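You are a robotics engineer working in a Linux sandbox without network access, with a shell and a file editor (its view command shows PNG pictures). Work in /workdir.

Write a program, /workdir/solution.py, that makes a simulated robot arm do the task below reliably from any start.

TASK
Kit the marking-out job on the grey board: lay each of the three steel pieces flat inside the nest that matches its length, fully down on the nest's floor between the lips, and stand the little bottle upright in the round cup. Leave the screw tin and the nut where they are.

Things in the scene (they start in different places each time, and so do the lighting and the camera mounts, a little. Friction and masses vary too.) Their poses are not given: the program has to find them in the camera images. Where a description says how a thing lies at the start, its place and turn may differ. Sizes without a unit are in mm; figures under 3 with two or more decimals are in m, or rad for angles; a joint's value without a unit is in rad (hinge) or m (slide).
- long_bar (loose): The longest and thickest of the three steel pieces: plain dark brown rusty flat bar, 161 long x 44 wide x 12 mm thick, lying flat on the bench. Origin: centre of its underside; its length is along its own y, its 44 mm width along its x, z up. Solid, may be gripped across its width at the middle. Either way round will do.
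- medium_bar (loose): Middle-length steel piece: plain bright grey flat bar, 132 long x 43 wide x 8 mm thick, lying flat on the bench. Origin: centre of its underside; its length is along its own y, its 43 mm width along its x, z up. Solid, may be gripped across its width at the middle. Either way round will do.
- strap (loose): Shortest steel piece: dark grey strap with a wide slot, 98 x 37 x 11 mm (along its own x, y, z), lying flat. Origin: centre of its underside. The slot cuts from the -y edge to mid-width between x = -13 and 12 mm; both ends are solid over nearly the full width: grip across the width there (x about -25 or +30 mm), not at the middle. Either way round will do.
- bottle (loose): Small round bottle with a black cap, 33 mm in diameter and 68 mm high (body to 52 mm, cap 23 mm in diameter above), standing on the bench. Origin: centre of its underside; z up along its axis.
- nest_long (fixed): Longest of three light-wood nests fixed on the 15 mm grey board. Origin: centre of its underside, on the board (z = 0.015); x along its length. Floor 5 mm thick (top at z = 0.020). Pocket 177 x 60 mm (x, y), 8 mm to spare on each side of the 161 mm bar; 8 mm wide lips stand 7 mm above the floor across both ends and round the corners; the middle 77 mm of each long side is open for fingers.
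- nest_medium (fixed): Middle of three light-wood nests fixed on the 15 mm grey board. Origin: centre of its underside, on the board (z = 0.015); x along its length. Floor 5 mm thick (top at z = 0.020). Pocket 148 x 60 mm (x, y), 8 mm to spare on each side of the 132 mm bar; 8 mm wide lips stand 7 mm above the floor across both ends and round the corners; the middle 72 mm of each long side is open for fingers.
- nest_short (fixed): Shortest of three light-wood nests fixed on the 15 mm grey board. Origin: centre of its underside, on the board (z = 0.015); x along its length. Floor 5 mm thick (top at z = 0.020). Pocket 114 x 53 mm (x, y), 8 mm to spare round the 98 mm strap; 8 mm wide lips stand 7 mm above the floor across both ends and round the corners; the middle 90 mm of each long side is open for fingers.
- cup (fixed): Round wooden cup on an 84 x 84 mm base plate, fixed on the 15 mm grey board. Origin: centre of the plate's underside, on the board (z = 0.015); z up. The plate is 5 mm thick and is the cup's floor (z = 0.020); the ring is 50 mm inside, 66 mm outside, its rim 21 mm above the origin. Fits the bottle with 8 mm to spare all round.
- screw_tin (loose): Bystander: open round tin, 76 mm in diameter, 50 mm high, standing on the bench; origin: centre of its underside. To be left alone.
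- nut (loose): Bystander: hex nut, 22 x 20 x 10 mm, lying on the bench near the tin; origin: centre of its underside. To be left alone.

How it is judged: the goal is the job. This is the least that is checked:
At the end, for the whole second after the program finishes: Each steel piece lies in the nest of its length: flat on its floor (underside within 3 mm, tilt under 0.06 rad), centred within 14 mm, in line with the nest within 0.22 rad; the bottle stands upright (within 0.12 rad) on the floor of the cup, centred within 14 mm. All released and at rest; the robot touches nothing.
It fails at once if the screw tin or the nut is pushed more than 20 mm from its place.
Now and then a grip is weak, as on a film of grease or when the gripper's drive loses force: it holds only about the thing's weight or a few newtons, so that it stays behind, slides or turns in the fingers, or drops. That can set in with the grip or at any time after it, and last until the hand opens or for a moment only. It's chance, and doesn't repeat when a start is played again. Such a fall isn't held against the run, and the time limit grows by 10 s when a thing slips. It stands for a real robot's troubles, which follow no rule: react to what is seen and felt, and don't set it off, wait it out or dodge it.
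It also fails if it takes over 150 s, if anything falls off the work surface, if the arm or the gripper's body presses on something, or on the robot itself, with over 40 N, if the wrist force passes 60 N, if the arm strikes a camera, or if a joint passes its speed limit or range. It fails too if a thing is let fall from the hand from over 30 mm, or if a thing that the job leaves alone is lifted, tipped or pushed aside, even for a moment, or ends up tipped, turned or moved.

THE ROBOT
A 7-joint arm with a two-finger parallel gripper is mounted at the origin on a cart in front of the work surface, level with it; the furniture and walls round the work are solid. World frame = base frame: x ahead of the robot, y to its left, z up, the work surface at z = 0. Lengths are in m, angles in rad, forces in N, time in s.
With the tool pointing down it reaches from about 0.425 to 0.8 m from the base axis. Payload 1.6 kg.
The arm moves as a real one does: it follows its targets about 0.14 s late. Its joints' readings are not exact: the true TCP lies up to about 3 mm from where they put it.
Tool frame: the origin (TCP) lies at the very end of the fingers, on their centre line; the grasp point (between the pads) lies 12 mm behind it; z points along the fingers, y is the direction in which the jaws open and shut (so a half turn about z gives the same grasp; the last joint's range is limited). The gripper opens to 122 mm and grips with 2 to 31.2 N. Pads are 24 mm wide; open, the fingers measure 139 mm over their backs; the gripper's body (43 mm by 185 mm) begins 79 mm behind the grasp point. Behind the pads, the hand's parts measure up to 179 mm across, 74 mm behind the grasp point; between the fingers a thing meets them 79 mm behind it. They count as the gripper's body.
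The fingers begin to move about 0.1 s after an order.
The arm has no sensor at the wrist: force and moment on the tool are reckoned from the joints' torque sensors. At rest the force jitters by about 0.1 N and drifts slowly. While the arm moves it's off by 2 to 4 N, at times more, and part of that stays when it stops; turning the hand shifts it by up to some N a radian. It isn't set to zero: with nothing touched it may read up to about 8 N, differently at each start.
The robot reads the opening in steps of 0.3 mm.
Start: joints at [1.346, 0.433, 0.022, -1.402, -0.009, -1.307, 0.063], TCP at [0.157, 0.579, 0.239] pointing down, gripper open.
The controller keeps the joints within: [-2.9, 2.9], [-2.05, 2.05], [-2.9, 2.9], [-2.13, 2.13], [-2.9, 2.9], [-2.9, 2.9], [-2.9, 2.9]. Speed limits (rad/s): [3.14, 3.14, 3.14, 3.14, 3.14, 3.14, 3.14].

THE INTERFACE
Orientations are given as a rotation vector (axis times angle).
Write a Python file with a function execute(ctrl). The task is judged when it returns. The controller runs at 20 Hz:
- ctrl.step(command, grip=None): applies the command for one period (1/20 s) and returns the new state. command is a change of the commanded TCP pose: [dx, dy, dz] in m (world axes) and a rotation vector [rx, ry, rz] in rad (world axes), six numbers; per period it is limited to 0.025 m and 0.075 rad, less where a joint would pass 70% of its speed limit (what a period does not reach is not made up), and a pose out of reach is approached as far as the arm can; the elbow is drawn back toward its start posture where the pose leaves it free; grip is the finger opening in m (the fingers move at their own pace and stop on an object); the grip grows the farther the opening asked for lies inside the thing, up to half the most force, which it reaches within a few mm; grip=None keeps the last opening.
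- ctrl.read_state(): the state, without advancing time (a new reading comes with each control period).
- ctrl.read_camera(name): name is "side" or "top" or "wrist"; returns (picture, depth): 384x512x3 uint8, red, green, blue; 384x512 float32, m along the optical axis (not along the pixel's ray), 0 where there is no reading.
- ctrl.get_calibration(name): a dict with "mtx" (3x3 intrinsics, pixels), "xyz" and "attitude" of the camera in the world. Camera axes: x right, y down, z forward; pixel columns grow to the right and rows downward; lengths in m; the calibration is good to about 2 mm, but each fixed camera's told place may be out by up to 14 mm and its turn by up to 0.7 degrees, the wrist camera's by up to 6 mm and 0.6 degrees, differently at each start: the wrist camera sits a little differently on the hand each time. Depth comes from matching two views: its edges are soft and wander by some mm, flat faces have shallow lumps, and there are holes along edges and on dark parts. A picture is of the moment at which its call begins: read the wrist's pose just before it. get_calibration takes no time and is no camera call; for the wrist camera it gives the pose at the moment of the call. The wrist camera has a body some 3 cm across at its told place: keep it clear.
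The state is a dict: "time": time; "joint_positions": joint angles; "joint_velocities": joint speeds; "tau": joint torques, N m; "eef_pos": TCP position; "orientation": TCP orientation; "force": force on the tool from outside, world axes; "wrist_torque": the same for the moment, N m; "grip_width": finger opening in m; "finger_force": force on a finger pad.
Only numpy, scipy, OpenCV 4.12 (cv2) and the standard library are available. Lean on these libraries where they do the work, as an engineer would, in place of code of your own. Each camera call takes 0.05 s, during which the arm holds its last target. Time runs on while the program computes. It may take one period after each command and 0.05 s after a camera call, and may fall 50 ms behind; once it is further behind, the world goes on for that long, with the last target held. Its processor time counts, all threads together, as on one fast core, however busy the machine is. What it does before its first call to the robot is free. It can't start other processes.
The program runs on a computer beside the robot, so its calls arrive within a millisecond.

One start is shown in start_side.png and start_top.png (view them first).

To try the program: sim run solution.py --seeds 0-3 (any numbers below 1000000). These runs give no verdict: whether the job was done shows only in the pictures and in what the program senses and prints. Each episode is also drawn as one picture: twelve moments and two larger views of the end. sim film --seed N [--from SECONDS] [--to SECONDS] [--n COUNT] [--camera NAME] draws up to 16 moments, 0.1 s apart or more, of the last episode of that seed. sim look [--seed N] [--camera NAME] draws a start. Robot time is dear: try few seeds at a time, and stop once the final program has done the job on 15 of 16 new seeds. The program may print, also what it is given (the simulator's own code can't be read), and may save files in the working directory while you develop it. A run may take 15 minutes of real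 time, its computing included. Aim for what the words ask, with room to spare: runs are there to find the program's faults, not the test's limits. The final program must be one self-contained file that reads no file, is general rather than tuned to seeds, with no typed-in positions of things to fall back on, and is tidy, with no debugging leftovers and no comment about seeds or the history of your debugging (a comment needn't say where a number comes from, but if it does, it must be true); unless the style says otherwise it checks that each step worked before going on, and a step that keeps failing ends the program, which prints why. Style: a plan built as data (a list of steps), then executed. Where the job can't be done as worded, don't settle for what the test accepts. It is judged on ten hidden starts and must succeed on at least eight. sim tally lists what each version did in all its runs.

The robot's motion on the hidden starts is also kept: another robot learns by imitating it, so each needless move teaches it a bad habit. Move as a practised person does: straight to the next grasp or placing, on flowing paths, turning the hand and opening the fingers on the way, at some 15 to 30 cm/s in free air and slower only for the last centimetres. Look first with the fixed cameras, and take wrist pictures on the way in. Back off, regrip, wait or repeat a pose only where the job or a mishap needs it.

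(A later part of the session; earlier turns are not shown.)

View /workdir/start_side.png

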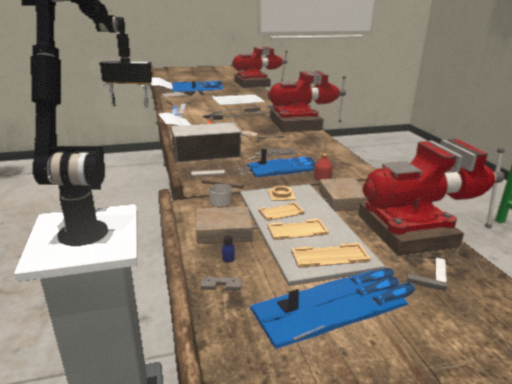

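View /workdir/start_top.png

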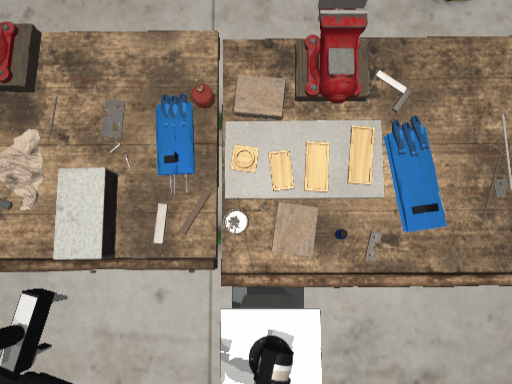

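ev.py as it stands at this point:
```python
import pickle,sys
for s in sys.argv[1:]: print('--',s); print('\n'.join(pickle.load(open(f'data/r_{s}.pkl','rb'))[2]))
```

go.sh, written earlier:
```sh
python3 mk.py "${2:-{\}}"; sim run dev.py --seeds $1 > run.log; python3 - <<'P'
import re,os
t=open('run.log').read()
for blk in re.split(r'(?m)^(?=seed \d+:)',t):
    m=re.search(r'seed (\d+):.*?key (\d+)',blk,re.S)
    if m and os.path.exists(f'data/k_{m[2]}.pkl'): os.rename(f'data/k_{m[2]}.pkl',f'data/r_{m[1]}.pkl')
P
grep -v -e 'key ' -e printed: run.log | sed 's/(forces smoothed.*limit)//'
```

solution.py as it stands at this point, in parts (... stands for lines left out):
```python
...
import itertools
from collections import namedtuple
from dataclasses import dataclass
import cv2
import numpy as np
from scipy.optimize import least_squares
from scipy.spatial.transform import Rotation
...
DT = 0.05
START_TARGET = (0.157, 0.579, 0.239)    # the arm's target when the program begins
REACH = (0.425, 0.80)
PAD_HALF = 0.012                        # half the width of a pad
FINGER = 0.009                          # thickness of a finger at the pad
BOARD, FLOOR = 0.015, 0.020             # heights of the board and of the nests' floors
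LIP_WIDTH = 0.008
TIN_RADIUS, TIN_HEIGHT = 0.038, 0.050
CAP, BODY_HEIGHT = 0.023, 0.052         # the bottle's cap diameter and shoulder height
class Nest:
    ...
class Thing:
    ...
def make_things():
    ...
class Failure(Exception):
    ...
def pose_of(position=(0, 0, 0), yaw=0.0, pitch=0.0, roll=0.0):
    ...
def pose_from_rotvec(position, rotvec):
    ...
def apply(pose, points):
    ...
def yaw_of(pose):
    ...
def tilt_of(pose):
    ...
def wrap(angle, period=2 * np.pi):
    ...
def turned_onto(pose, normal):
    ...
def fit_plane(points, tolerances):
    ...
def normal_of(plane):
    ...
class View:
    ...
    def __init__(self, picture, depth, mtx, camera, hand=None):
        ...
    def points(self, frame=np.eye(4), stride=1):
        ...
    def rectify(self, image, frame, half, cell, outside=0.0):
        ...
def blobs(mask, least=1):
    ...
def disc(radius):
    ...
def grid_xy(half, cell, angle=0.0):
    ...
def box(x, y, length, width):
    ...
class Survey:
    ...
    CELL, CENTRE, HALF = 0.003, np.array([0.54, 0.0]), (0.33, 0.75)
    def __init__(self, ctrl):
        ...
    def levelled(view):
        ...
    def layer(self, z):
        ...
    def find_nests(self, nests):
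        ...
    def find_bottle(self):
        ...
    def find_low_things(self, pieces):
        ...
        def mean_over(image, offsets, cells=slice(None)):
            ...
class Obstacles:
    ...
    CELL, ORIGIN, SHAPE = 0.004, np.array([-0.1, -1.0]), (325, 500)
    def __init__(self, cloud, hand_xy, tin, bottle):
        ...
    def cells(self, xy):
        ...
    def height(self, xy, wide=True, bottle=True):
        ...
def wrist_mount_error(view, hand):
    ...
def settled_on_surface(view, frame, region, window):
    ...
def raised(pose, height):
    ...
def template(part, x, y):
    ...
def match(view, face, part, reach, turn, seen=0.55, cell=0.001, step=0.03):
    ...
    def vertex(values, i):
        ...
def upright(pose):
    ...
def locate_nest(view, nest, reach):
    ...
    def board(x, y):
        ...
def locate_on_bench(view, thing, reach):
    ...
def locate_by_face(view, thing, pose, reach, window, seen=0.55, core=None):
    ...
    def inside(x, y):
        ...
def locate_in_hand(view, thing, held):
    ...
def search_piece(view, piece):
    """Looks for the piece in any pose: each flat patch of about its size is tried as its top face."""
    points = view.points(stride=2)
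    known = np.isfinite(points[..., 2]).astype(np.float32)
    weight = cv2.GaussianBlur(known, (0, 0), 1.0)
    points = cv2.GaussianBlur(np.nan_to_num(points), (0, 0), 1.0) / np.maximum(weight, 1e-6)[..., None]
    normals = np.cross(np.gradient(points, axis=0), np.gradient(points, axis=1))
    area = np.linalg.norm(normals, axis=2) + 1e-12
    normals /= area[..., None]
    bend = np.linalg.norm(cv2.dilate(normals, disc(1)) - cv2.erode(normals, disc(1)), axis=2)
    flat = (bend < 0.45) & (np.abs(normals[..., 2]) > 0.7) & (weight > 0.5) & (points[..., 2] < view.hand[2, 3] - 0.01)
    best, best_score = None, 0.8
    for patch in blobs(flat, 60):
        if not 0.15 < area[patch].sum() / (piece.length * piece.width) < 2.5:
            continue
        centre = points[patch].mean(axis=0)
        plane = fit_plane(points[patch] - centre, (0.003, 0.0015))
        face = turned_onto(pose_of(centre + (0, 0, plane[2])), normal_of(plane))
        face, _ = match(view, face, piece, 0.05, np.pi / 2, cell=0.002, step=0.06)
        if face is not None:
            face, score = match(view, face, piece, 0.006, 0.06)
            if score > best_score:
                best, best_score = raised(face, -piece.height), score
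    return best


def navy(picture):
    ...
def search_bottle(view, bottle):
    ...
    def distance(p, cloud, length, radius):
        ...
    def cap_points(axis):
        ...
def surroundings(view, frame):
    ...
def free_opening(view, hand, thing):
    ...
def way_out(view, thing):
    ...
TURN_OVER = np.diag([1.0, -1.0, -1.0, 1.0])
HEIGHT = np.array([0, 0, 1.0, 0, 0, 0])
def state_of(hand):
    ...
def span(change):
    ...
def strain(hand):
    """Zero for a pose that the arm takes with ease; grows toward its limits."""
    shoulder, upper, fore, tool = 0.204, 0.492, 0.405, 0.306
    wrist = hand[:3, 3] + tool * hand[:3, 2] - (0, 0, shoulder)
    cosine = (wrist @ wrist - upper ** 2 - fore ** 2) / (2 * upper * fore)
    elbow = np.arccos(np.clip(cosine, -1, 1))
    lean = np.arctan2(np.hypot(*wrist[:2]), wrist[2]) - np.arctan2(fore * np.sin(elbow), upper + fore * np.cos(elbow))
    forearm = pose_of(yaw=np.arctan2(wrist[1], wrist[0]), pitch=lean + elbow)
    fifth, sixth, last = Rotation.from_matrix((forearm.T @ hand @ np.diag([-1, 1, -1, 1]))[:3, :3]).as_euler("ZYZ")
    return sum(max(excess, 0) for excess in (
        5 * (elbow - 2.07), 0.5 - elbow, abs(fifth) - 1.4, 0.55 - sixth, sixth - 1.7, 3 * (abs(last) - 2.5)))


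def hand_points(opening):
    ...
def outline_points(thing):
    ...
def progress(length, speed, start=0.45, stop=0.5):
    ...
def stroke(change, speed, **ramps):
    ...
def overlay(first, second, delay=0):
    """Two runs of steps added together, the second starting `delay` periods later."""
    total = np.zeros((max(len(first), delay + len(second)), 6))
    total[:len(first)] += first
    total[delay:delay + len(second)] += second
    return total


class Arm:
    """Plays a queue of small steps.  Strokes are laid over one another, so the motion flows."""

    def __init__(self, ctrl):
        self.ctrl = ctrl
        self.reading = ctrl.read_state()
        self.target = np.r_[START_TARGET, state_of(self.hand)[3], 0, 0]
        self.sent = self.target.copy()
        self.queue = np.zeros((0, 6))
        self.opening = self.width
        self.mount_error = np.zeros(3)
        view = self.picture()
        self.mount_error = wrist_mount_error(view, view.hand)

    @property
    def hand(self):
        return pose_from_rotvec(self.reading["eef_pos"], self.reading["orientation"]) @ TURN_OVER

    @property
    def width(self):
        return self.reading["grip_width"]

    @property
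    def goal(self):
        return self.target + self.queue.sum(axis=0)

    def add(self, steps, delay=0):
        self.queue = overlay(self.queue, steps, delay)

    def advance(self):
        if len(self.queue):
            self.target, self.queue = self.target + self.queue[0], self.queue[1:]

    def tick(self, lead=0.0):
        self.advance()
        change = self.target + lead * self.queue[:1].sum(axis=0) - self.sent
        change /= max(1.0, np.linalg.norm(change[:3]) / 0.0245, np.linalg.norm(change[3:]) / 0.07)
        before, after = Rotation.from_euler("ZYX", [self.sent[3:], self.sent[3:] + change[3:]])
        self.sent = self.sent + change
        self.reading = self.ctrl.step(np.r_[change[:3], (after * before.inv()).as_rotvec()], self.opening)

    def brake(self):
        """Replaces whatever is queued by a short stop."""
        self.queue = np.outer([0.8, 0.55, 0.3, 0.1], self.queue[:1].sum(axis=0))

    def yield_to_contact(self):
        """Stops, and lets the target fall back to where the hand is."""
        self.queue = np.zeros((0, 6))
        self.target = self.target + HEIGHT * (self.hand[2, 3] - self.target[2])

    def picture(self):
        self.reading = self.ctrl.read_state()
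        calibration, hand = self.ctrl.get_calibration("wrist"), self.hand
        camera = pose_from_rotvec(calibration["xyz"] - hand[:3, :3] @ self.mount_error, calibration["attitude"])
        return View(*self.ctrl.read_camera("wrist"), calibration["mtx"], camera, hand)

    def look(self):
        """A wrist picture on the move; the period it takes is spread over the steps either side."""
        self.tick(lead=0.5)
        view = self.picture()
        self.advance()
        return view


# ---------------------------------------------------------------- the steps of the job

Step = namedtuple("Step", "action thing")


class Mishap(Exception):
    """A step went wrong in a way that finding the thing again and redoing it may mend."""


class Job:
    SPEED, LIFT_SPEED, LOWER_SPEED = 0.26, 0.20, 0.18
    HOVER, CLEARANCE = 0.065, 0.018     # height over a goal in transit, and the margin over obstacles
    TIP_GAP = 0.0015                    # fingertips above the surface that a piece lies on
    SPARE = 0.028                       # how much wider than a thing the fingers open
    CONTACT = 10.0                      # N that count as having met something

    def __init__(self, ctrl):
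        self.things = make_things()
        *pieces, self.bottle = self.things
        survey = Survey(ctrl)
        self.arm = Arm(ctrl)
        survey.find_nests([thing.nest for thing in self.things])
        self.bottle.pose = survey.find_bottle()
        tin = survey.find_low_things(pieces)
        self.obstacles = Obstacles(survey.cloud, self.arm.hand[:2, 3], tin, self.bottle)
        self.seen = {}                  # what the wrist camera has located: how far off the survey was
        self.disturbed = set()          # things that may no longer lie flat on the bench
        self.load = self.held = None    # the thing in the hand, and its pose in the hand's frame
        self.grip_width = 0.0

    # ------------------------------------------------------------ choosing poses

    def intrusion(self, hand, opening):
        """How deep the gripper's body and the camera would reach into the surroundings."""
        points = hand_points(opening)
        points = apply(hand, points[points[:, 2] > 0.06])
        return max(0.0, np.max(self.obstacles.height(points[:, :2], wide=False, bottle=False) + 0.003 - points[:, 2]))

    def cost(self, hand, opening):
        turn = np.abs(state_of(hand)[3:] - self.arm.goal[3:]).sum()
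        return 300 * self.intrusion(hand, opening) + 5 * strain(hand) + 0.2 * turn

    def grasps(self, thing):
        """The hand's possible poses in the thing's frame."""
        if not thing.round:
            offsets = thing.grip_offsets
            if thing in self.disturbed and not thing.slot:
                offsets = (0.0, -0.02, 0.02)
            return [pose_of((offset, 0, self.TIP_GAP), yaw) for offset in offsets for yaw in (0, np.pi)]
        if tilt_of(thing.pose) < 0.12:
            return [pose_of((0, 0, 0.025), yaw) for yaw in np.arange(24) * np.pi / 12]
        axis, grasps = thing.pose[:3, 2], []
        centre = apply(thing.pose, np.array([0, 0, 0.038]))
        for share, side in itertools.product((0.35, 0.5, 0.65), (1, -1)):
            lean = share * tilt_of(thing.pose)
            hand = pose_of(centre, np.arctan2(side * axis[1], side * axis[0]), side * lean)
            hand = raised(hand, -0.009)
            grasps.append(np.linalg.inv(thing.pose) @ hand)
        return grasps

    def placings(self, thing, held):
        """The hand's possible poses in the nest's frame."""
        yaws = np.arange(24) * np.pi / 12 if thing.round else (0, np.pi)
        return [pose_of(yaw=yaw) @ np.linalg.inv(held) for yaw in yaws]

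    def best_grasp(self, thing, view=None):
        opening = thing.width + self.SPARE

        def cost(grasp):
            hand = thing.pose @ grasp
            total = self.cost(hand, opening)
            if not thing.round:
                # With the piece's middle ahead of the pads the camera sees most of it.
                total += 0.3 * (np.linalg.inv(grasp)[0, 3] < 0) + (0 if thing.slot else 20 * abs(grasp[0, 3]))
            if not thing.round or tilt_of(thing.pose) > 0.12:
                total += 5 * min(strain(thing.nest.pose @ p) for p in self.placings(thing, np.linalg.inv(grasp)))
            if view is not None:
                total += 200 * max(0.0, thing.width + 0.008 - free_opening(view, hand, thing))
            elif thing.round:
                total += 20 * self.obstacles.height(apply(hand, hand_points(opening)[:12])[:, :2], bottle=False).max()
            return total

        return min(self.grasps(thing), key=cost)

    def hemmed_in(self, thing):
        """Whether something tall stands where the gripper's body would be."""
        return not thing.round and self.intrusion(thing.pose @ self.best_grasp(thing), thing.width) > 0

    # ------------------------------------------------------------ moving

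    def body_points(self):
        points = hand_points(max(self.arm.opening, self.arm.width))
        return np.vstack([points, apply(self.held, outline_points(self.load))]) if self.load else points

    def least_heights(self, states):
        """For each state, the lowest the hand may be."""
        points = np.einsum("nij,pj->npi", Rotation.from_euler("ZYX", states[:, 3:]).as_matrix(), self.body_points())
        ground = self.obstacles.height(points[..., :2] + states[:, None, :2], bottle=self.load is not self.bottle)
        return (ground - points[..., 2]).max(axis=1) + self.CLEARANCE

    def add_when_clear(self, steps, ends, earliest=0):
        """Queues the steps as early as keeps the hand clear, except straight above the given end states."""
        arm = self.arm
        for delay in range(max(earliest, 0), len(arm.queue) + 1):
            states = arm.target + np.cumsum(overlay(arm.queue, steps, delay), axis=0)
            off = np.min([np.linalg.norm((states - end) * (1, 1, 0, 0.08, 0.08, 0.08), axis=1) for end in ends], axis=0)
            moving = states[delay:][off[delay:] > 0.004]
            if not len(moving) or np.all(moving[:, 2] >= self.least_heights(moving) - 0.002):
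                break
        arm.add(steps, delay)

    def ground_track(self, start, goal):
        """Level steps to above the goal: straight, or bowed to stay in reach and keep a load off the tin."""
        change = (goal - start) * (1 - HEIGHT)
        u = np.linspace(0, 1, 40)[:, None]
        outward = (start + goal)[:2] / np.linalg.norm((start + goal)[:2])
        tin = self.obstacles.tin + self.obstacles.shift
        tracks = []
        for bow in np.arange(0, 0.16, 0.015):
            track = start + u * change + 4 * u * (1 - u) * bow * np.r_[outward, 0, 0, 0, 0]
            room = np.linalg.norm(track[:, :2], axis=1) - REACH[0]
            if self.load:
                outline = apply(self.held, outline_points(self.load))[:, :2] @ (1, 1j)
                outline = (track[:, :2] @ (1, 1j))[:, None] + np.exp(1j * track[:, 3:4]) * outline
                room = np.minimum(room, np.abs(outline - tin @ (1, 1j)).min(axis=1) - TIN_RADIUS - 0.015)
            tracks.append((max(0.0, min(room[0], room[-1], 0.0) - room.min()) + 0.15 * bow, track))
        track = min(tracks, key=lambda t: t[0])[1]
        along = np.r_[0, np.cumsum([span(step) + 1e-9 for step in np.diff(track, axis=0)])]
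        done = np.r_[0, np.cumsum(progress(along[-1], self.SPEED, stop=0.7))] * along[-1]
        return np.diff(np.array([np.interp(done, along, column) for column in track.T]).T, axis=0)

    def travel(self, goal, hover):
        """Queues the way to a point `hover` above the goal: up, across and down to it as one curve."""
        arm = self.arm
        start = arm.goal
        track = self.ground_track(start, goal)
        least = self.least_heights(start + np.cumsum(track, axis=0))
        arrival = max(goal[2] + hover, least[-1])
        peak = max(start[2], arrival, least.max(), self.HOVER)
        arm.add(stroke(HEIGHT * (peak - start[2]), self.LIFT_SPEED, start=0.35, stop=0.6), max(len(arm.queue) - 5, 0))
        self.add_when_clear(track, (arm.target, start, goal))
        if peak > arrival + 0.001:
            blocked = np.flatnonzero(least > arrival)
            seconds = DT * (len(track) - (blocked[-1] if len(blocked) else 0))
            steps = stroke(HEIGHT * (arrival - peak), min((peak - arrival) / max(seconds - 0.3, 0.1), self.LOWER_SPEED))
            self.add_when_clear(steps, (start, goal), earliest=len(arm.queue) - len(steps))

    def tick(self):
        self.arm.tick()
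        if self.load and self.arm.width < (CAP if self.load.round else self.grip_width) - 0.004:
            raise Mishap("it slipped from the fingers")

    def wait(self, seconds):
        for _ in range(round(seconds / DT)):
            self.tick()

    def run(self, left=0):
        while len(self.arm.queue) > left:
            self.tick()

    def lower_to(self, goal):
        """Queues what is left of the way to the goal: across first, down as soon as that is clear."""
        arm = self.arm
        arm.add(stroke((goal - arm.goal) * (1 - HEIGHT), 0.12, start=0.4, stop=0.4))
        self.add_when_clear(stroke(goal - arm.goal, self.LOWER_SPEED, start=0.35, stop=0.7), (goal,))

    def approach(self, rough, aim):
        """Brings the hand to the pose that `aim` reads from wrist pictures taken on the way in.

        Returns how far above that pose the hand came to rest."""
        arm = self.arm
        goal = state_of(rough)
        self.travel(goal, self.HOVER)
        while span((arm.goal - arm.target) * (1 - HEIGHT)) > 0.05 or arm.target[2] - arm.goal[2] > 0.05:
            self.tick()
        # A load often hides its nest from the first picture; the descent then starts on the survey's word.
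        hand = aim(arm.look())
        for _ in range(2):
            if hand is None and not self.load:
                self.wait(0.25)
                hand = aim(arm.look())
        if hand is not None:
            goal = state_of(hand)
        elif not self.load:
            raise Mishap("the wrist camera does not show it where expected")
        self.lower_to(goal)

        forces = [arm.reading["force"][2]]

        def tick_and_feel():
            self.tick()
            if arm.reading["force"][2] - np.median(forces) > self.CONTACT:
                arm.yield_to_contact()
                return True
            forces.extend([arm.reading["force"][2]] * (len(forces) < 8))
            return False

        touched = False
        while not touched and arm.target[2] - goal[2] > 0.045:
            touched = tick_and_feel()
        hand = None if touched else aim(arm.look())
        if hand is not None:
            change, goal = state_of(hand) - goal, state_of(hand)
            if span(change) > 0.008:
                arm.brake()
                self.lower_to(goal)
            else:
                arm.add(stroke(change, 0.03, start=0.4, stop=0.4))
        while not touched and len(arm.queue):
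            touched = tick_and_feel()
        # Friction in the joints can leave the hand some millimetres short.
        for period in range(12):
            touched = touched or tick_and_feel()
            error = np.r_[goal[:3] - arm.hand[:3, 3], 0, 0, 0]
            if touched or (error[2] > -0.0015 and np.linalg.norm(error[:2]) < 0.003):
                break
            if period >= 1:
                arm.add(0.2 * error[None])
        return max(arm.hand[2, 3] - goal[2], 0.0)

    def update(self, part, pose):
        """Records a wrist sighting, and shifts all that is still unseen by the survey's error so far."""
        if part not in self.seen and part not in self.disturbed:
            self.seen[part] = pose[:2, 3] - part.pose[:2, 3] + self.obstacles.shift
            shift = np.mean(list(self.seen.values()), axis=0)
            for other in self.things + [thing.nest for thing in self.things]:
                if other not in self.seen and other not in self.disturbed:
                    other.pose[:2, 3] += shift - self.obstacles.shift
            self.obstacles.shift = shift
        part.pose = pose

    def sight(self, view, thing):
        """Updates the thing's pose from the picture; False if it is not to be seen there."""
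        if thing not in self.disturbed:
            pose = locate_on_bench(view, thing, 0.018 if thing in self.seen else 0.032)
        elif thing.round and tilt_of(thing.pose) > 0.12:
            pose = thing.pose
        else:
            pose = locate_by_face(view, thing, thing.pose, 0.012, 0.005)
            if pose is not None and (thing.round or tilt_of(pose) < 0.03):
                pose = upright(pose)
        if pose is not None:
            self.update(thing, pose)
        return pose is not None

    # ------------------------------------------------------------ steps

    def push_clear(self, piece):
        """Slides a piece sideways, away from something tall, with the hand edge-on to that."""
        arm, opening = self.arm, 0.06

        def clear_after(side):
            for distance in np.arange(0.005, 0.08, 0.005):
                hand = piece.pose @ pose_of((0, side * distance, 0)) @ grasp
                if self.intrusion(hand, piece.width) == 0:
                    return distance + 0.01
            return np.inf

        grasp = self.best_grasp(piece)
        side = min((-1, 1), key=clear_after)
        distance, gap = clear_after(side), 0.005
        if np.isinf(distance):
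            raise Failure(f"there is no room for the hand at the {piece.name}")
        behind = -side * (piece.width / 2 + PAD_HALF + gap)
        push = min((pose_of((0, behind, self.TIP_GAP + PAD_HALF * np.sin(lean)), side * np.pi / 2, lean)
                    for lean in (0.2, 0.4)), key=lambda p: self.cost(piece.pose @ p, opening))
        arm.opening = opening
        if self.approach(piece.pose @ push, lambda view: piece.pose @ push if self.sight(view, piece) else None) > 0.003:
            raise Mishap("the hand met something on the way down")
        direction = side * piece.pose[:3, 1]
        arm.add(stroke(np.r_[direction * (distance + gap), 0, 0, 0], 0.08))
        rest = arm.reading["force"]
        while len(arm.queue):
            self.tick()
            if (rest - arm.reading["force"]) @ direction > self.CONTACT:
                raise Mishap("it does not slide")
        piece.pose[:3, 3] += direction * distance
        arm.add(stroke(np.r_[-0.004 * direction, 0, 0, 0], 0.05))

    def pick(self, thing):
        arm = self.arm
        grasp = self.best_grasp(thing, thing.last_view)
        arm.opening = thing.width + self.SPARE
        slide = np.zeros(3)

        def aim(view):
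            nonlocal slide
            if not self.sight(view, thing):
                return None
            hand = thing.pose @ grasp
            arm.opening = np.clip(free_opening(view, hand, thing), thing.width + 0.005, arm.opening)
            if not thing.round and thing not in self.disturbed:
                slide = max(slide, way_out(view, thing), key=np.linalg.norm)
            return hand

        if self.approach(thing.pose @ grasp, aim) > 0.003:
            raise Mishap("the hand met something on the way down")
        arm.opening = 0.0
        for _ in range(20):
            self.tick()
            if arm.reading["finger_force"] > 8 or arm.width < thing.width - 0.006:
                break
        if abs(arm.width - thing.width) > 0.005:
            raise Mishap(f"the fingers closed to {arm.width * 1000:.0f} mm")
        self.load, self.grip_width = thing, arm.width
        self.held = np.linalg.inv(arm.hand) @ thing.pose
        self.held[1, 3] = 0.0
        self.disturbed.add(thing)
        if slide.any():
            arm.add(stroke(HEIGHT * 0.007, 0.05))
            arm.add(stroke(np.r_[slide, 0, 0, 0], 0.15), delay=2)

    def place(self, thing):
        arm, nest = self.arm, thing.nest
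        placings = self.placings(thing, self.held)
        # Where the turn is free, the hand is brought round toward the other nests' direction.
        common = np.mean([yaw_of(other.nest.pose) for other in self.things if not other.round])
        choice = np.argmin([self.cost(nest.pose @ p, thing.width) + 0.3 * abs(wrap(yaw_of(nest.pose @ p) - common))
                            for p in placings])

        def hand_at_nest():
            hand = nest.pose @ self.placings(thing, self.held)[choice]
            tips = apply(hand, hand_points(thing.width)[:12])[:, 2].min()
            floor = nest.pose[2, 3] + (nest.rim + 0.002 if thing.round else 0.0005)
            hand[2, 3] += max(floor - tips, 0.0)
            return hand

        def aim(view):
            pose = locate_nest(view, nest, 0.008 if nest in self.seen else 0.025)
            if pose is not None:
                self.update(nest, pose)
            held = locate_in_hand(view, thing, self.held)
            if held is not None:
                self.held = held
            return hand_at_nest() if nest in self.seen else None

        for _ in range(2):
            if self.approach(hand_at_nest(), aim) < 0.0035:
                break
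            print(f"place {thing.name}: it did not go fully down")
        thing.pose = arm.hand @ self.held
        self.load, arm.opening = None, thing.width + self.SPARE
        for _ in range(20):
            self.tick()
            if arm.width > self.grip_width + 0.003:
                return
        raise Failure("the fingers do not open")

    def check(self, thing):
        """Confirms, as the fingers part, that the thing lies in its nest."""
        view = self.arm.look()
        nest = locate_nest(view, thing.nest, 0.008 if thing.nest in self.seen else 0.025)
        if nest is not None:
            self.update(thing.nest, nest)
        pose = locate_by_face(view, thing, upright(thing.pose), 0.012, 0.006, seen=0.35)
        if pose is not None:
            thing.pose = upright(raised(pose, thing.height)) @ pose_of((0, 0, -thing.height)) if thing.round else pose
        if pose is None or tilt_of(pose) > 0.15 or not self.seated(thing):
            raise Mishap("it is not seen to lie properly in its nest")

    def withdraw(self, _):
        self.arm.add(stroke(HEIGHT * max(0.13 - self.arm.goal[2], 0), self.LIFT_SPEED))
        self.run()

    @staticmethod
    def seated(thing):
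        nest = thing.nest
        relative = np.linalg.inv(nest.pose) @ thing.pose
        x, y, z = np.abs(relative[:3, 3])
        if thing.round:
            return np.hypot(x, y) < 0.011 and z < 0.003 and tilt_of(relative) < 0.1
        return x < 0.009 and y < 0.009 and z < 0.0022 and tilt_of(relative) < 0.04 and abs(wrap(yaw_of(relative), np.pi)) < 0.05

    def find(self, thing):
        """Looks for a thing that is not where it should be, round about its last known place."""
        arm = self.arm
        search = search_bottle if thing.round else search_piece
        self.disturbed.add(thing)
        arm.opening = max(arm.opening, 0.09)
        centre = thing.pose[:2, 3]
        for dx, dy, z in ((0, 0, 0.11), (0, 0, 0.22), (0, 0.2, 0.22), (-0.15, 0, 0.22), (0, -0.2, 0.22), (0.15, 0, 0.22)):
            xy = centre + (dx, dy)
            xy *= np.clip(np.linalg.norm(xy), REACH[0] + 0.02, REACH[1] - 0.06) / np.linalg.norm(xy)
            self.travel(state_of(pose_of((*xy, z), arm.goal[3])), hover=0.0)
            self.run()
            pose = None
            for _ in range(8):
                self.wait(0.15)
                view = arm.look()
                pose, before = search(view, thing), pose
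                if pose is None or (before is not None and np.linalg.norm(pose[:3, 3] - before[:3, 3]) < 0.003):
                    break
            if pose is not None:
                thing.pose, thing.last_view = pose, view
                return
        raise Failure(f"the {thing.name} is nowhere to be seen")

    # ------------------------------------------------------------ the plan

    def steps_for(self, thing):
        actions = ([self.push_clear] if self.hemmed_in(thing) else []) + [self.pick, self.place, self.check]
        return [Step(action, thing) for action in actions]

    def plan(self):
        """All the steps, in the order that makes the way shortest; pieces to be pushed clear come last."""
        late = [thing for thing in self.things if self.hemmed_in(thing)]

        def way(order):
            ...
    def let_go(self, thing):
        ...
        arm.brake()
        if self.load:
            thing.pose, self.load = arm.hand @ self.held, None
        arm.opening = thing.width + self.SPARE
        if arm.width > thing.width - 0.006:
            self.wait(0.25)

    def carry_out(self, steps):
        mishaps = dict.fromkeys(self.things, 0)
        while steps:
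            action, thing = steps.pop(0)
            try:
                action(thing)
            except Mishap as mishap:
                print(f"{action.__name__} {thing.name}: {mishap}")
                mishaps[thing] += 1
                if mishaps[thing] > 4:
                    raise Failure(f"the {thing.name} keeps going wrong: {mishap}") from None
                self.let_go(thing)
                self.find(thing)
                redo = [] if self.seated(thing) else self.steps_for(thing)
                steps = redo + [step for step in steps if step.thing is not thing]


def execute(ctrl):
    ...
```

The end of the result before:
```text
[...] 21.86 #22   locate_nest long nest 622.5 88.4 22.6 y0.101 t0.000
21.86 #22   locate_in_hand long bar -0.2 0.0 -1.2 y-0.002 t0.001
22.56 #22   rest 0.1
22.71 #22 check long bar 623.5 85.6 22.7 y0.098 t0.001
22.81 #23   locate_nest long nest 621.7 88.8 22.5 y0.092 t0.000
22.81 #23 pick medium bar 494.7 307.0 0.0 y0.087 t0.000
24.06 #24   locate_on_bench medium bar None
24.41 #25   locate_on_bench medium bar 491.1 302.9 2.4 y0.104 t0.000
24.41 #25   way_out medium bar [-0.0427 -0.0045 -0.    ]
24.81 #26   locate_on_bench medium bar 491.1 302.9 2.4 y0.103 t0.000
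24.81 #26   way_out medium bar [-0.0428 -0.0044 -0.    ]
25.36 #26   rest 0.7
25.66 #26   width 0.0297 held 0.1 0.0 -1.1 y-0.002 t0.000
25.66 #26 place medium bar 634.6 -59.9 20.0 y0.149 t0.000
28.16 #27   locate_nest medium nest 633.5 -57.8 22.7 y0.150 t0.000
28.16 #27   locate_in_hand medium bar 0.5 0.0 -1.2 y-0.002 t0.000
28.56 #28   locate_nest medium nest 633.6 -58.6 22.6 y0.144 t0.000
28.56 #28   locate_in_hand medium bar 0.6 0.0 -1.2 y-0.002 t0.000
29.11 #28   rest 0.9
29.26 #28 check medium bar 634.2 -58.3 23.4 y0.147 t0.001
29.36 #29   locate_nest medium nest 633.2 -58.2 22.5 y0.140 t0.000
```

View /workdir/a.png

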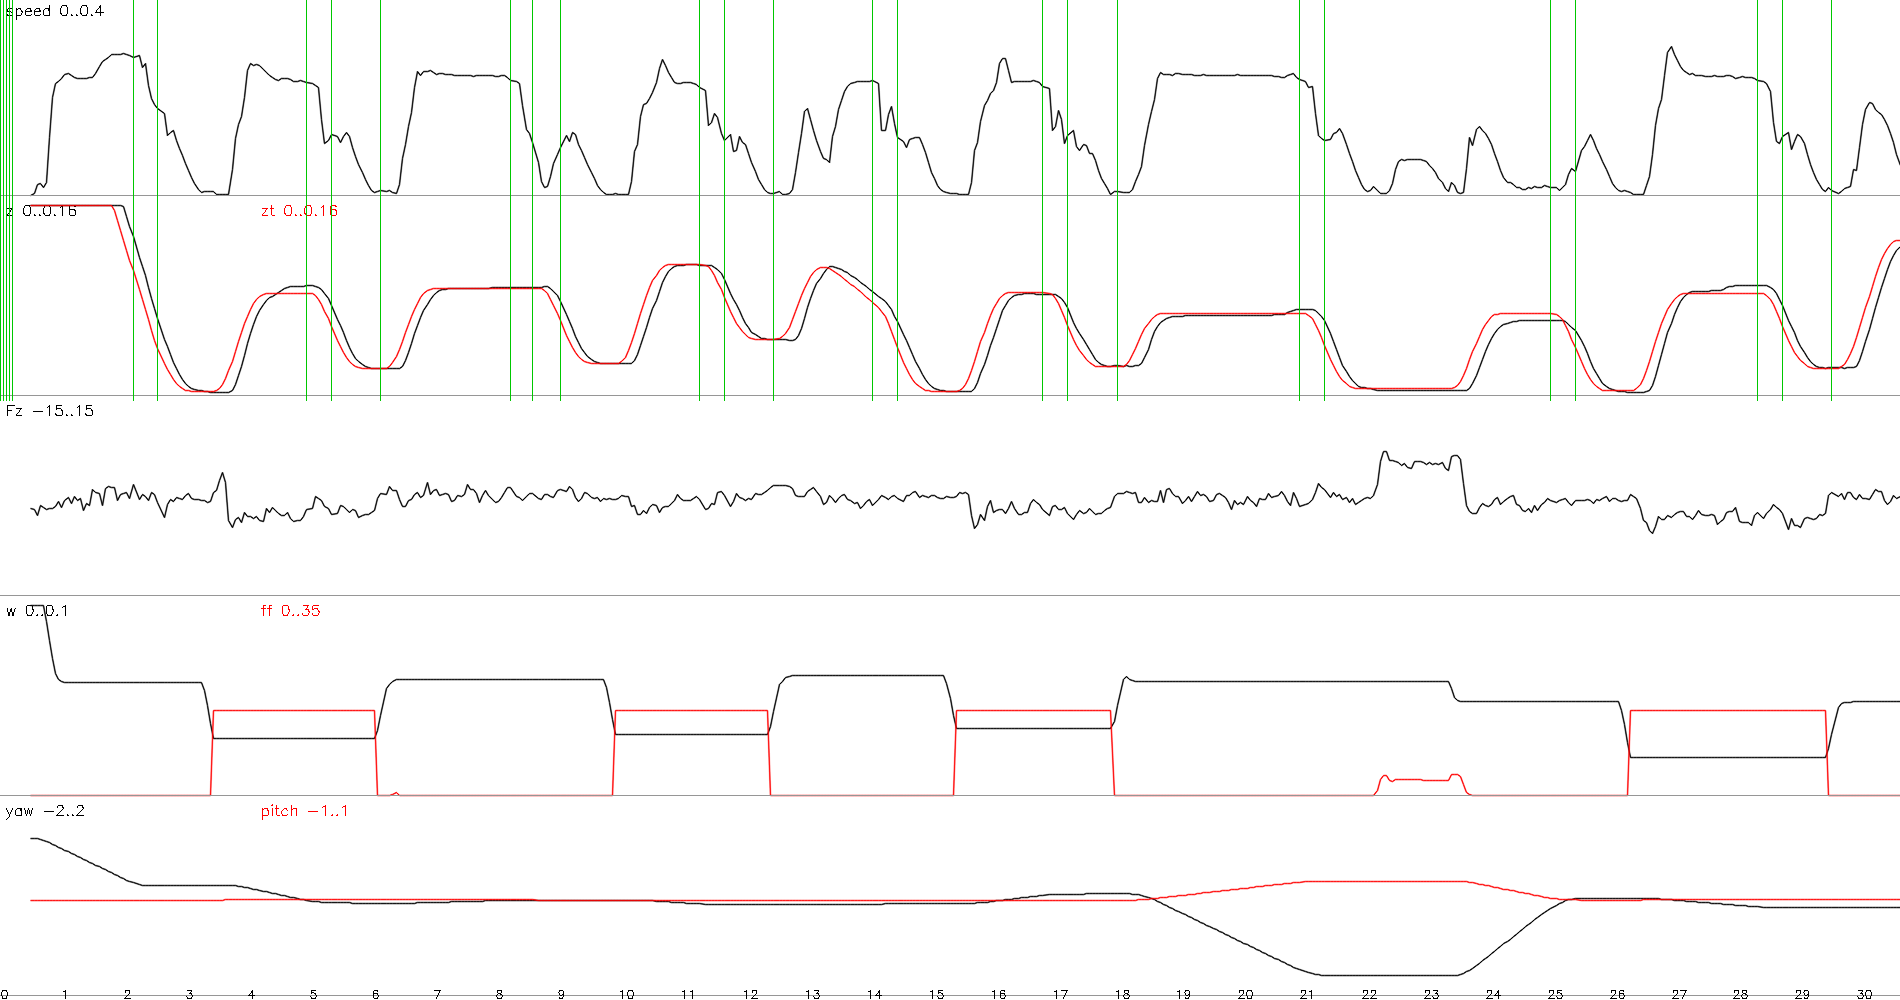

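```bash
cd /workdir; cat > ed.py <<'E'
s=open('solution.py').read()
def between(a,b,new):
    global s
    i=s.index(a); j=s.index(b,i); s=s[:i]+new+s[j:]
def rep(a,b):
    global s
    assert a in s,a
    s=s.replace(a,b)
def save(): open('solution.py','w').write(s)
E
python3 - <<'E'
from ed import *
rep("TIP_GAP = 0.0015 ","TIP_GAP = 0.002  ")
rep("self.TIP_GAP + PAD_HALF * np.sin(lean)), side","self.TIP_GAP + 0.001 + PAD_HALF * np.sin(lean)), side")
between("    best, best_score = None, 0.8","def navy",'''    patches = [points[patch] for patch in blobs(flat, 60) if 0.15 < area[patch].sum() / (piece.length * piece.width) < 2.5]
    patches.sort(key=lambda patch: np.linalg.norm(patch.mean(axis=0) - piece.pose[:3, 3]))
    best, best_score = None, 0.8
    for turn, patch in itertools.product((0.2, np.pi / 2), patches):
        centre = patch.mean(axis=0)
        plane = fit_plane(patch - centre, (0.003, 0.0015))
        along = np.linalg.eigh(np.cov(patch[:, :2].T))[1][:, 1]
        face = turned_onto(pose_of(centre + (0, 0, plane[2]), np.arctan2(along[1], along[0])), normal_of(plane))
        face, _ = match(view, face, piece, 0.05, turn, cell=0.002, step=0.06)
        if face is not None:
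            face, score = match(view, face, piece, 0.006, 0.06)
            if score > best_score:
                best, best_score = raised(face, -piece.height), score
            if score > 0.9:
                break
    return best


''')
rep("5 * (elbow - 2.07)","5 * (elbow - 2.10)")
between("    def grasps(self","        axis, grasps =",'''    def grasps(self, thing):
        """The hand's possible poses in the thing's frame."""
        # Close to the base the hand may lean, fingers inward, to stay within the arm's reach.
        leans = (0, 0.1, -0.1) if np.linalg.norm(thing.pose[:2, 3]) < REACH[0] + 0.025 else (0,)
        if not thing.round:
            offsets = (0.0, -0.02, 0.02) if thing in self.disturbed and not thing.slot else thing.grip_offsets
            return [pose_of((offset, 0, self.TIP_GAP + PAD_HALF * abs(lean)), yaw, lean)
                    for offset in offsets for yaw in (0, np.pi) for lean in leans]
        if tilt_of(thing.pose) < 0.12:
            return [pose_of((0, 0, 0.025), yaw, lean) for yaw in np.arange(18) * np.pi / 9 for lean in leans]
''')
rep("np.arange(24) * np.pi / 12 if thing.round","np.arange(18) * np.pi / 9 if thing.round")
rep("            total = self.cost(hand, opening)\n","            total = self.cost(hand, opening) + 4 * tilt_of(grasp) * (tilt_of(grasp) < 0.12)\n")
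rep('''    def picture(self):''','''    def resync(self):
        """At rest in free air: makes up for any motion that the controller had to leave out."""
        error = state_of(self.hand) - self.sent
        error[3] = wrap(error[3])
        if span(error) > 0.01:
            self.sent += error

    def picture(self):''')
between("            self.run()\n            pose = None","    # ------------------------------------------------------------ the plan",'''            self.run()
            self.wait(0.15)
            view = arm.look()
            arm.resync()
            pose = search(view, thing)
            # A bottle may still be rolling.
            for _ in range(20 if thing.round else 0):
                if pose is None or np.linalg.norm(pose[:3, 3] - thing.pose[:3, 3]) < 0.002:
                    break
                thing.pose, view = pose, arm.look()
                pose = search(view, thing)
            if pose is not None:
                flat = tilt_of(pose) < (0.12 if thing.round else 0.03)
                thing.pose, thing.last_view = upright(pose) if flat else pose, view
                return
        raise Failure(f"the {thing.name} is nowhere to be seen")

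    def recheck(self, thing):
        """Has another look at a finished thing that a falling one may have struck."""
        self.travel(state_of(pose_of(thing.nest.pose[:3, 3], self.arm.goal[3])), hover=0.09)
        self.run(left=4)
        self.check(thing)

''')
rep('''        mishaps = dict.fromkeys(self.things, 0)
''','''        mishaps = dict.fromkeys(self.things, 0)
''')
rep('''                redo = [] if self.seated(thing) else self.steps_for(thing)
                steps = redo + [step for step in steps if step.thing is not thing]
''','''                steps = [step for step in steps if step.thing is not thing]
                struck = [other for other in self.things if other is not thing and not self.undisturbed(other, thing)
                          and all(step.thing is not other for step in steps)]
                redo = [] if self.seated(thing) else self.steps_for(thing)
                steps = redo + [Step(self.recheck, other) for other in struck] + steps
''')
rep('''    def carry_out(''','''    def undisturbed(self, other, fallen):
        """Whether the other thing is well away from the fallen one, or seen to lie as before."""
        if np.linalg.norm(other.pose[:2, 3] - fallen.pose[:2, 3]) > 0.13:
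            return True
        return locate_by_face(fallen.last_view, other, other.pose, 0.004, 0.004) is not None

    def carry_out(''')
rep('''other is not thing and not self.undisturbed(other, thing)
                          and all(step.thing is not other for step in steps)]''','''other is not thing
                          and all(step.thing is not other for step in steps) and not self.undisturbed(other, thing)]''')
save()
E
bash go.sh 0,2,4 "{'bottle':(1.3,.004,4),'strap':(1.0,.004,4),'long bar':(1.2,.004,4),'medium bar':(1.0,.004,4)}"; python3 ev.py 0 2 4| grep -v -e 'way_out' -e locate_
```

```text
seed 0: ran (28.92 s, 0.23 s of it while the program computed)
  peaks : {'wrist_N': 16.7, 'joint_speed': 0.72}
    place bottle: it slipped from the fingers
    place bottle: it did not go fully down
    place bottle: it did not go fully down
    bottle in nest: 2.1 0.6 17.4 y1.387 t0.023
    check bottle: it is not seen to lie properly in its nest
    Stopped: the bottle is nowhere to be seen
seed 2: stopped at 67.98 s: the program stopped with an error, or used up its computing time (67.98 s, 8.03 s of it while the program computed)
  peaks : {'wrist_N': 5.28, 'joint_speed': 0.44}
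    Traceback (most recent call last):
      File "/workdir/dev.py", line 1252, in execute
        finally: _pk.dump((_C.log,_C.pics,_EV),open('/workdir/data/k_%s.pkl'%key,'wb'))
                 ~~~~~~~~^^^^^^^^^^^^^^^^^^^^^^^^^^^^^^^^^^^^^^^^^^^^^^^^^^^^^^^^^^^^^^
    OSError: [Errno 27] File too large
    place bottle: it slipped from the fingers
    bottle in nest: -0.2 -0.1 0.0 y1.402 t0.000
    place strap: it slipped from the fingers
    strap in nest: -0.1 0.1 -0.1 y-3.118 t0.001
    place medium bar: it slipped from the fingers
    medium bar in nest: 0.7 0.8 -0.0 y-3.119 t0.006
    place long bar: it slipped from the fingers
    pick long bar: the wrist camera does not show it where expected
    pick long bar: the wrist camera does not show it where expected
    pick long bar: the wrist camera does not show it where expected
    pick long bar: the wrist camera does not show it where expected
    Stopped: the long bar keeps going wrong: the wrist camera does not show it where expected
seed 4: stopped at 54.55 s: the program stopped with an error, or used up its computing time (54.55 s, 2.75 s of it while the program computed)
  peaks : {'wrist_N': 23.81, 'joint_speed': 0.73}
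    Traceback (most recent call last):
      File "/workdir/dev.py", line 1252, in execute
        finally: _pk.dump((_C.log,_C.pics,_EV),open('/workdir/data/k_%s.pkl'%key,'wb'))
                 ~~~~~~~~^^^^^^^^^^^^^^^^^^^^^^^^^^^^^^^^^^^^^^^^^^^^^^^^^^^^^^^^^^^^^^
    OSError: [Errno 27] File too large
    place long bar: it slipped from the fingers
    long bar in nest: -1.6 0.6 0.0 y-3.137 t0.010
    place bottle: it slipped from the fingers
    bottle in nest: 1.1 -3.5 -0.5 y-0.702 t0.000
    place strap: it slipped from the fingers
    strap in nest: -4.1 -1.4 -0.0 y3.135 t0.003
    place medium bar: it slipped from the fingers
    pick medium bar: the wrist camera does not show it where expected
    pick medium bar: the hand met something on the way down
    medium bar in nest: -0.8 -0.3 -0.0 y-3.136 t0.005
    strap in nest: -6.8 8.6 -0.0 y3.130 t0.001
    Done: all three pieces lie in their nests and the bottle stands in the cup.
seed 0 drawn, picture: /workdir/pics/film_49_0.png
seed 2 drawn, picture: /workdir/pics/film_49_2.png
seed 4 drawn, picture: /workdir/pics/film_49_4.png
3 run
-- 0
0.25 #4   wrist_mount_error  [-0.004  -0.0025  0.0004]
0.42 #4 pick bottle 502.5 408.1 0.0 y0.000 t0.000
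3.33 #6   rest 0.6
3.62 #6   width 0.0322 held 1.2 0.0 -24.7 y-1.395 t0.000
3.62 #6 place bottle 685.9 -165.7 20.0 y-0.142 t0.000
4.97 INJECT
5.42 #6 MISHAP it slipped from the fingers
5.42 #6 find bottle 595.7 90.3 89.4 y-0.859 t0.003
7.38 #7   search_bottle bottle None
8.68 #8   search_bottle bottle None
10.28 #9   search_bottle bottle 675.2 234.1 18.6 y1.550 t1.610
10.38 #10   search_bottle bottle 675.5 233.7 18.5 y1.551 t1.604
10.38 #10 pick bottle 675.5 233.7 18.5 y1.551 t1.604
12.72 #12   rest 0.0
12.93 #12   width 0.0322 held -34.9 0.0 -9.4 y0.383 t1.049
12.93 #12 place bottle 685.9 -165.7 20.0 y-0.142 t0.000
16.18 #14   rest 13.5
17.12 #16   rest 17.6
17.27 #16 check bottle 688.1 -165.4 37.4 y1.245 t0.023
17.38 #17 MISHAP it is not seen to lie properly in its nest
17.62 #17 find bottle 688.1 -165.4 37.4 y1.245 t0.023
19.43 #18   search_bottle bottle None
20.68 #19   search_bottle bottle None
22.27 #20   search_bottle bottle None
24.07 #21   search_bottle bottle 667.9 -143.1 23.1 y0.162 t0.780
24.18 #22   search_bottle bottle None
25.88 #23   search_bottle bottle None
27.57 #24   search_bottle bottle None
-- 2
Traceback (most recent call last):
  File "/workdir/ev.py", line 2, in <module>
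    for s in sys.argv[1:]: print('--',s); print('\n'.join(pickle.load(open(f'data/r_{s}.pkl','rb'))[2]))
                                                          ~~~~~~~~~~~^^^^^^^^^^^^^^^^^^^^^^^^^^^^^^
_pickle.UnpicklingError: pickle data was truncated
```

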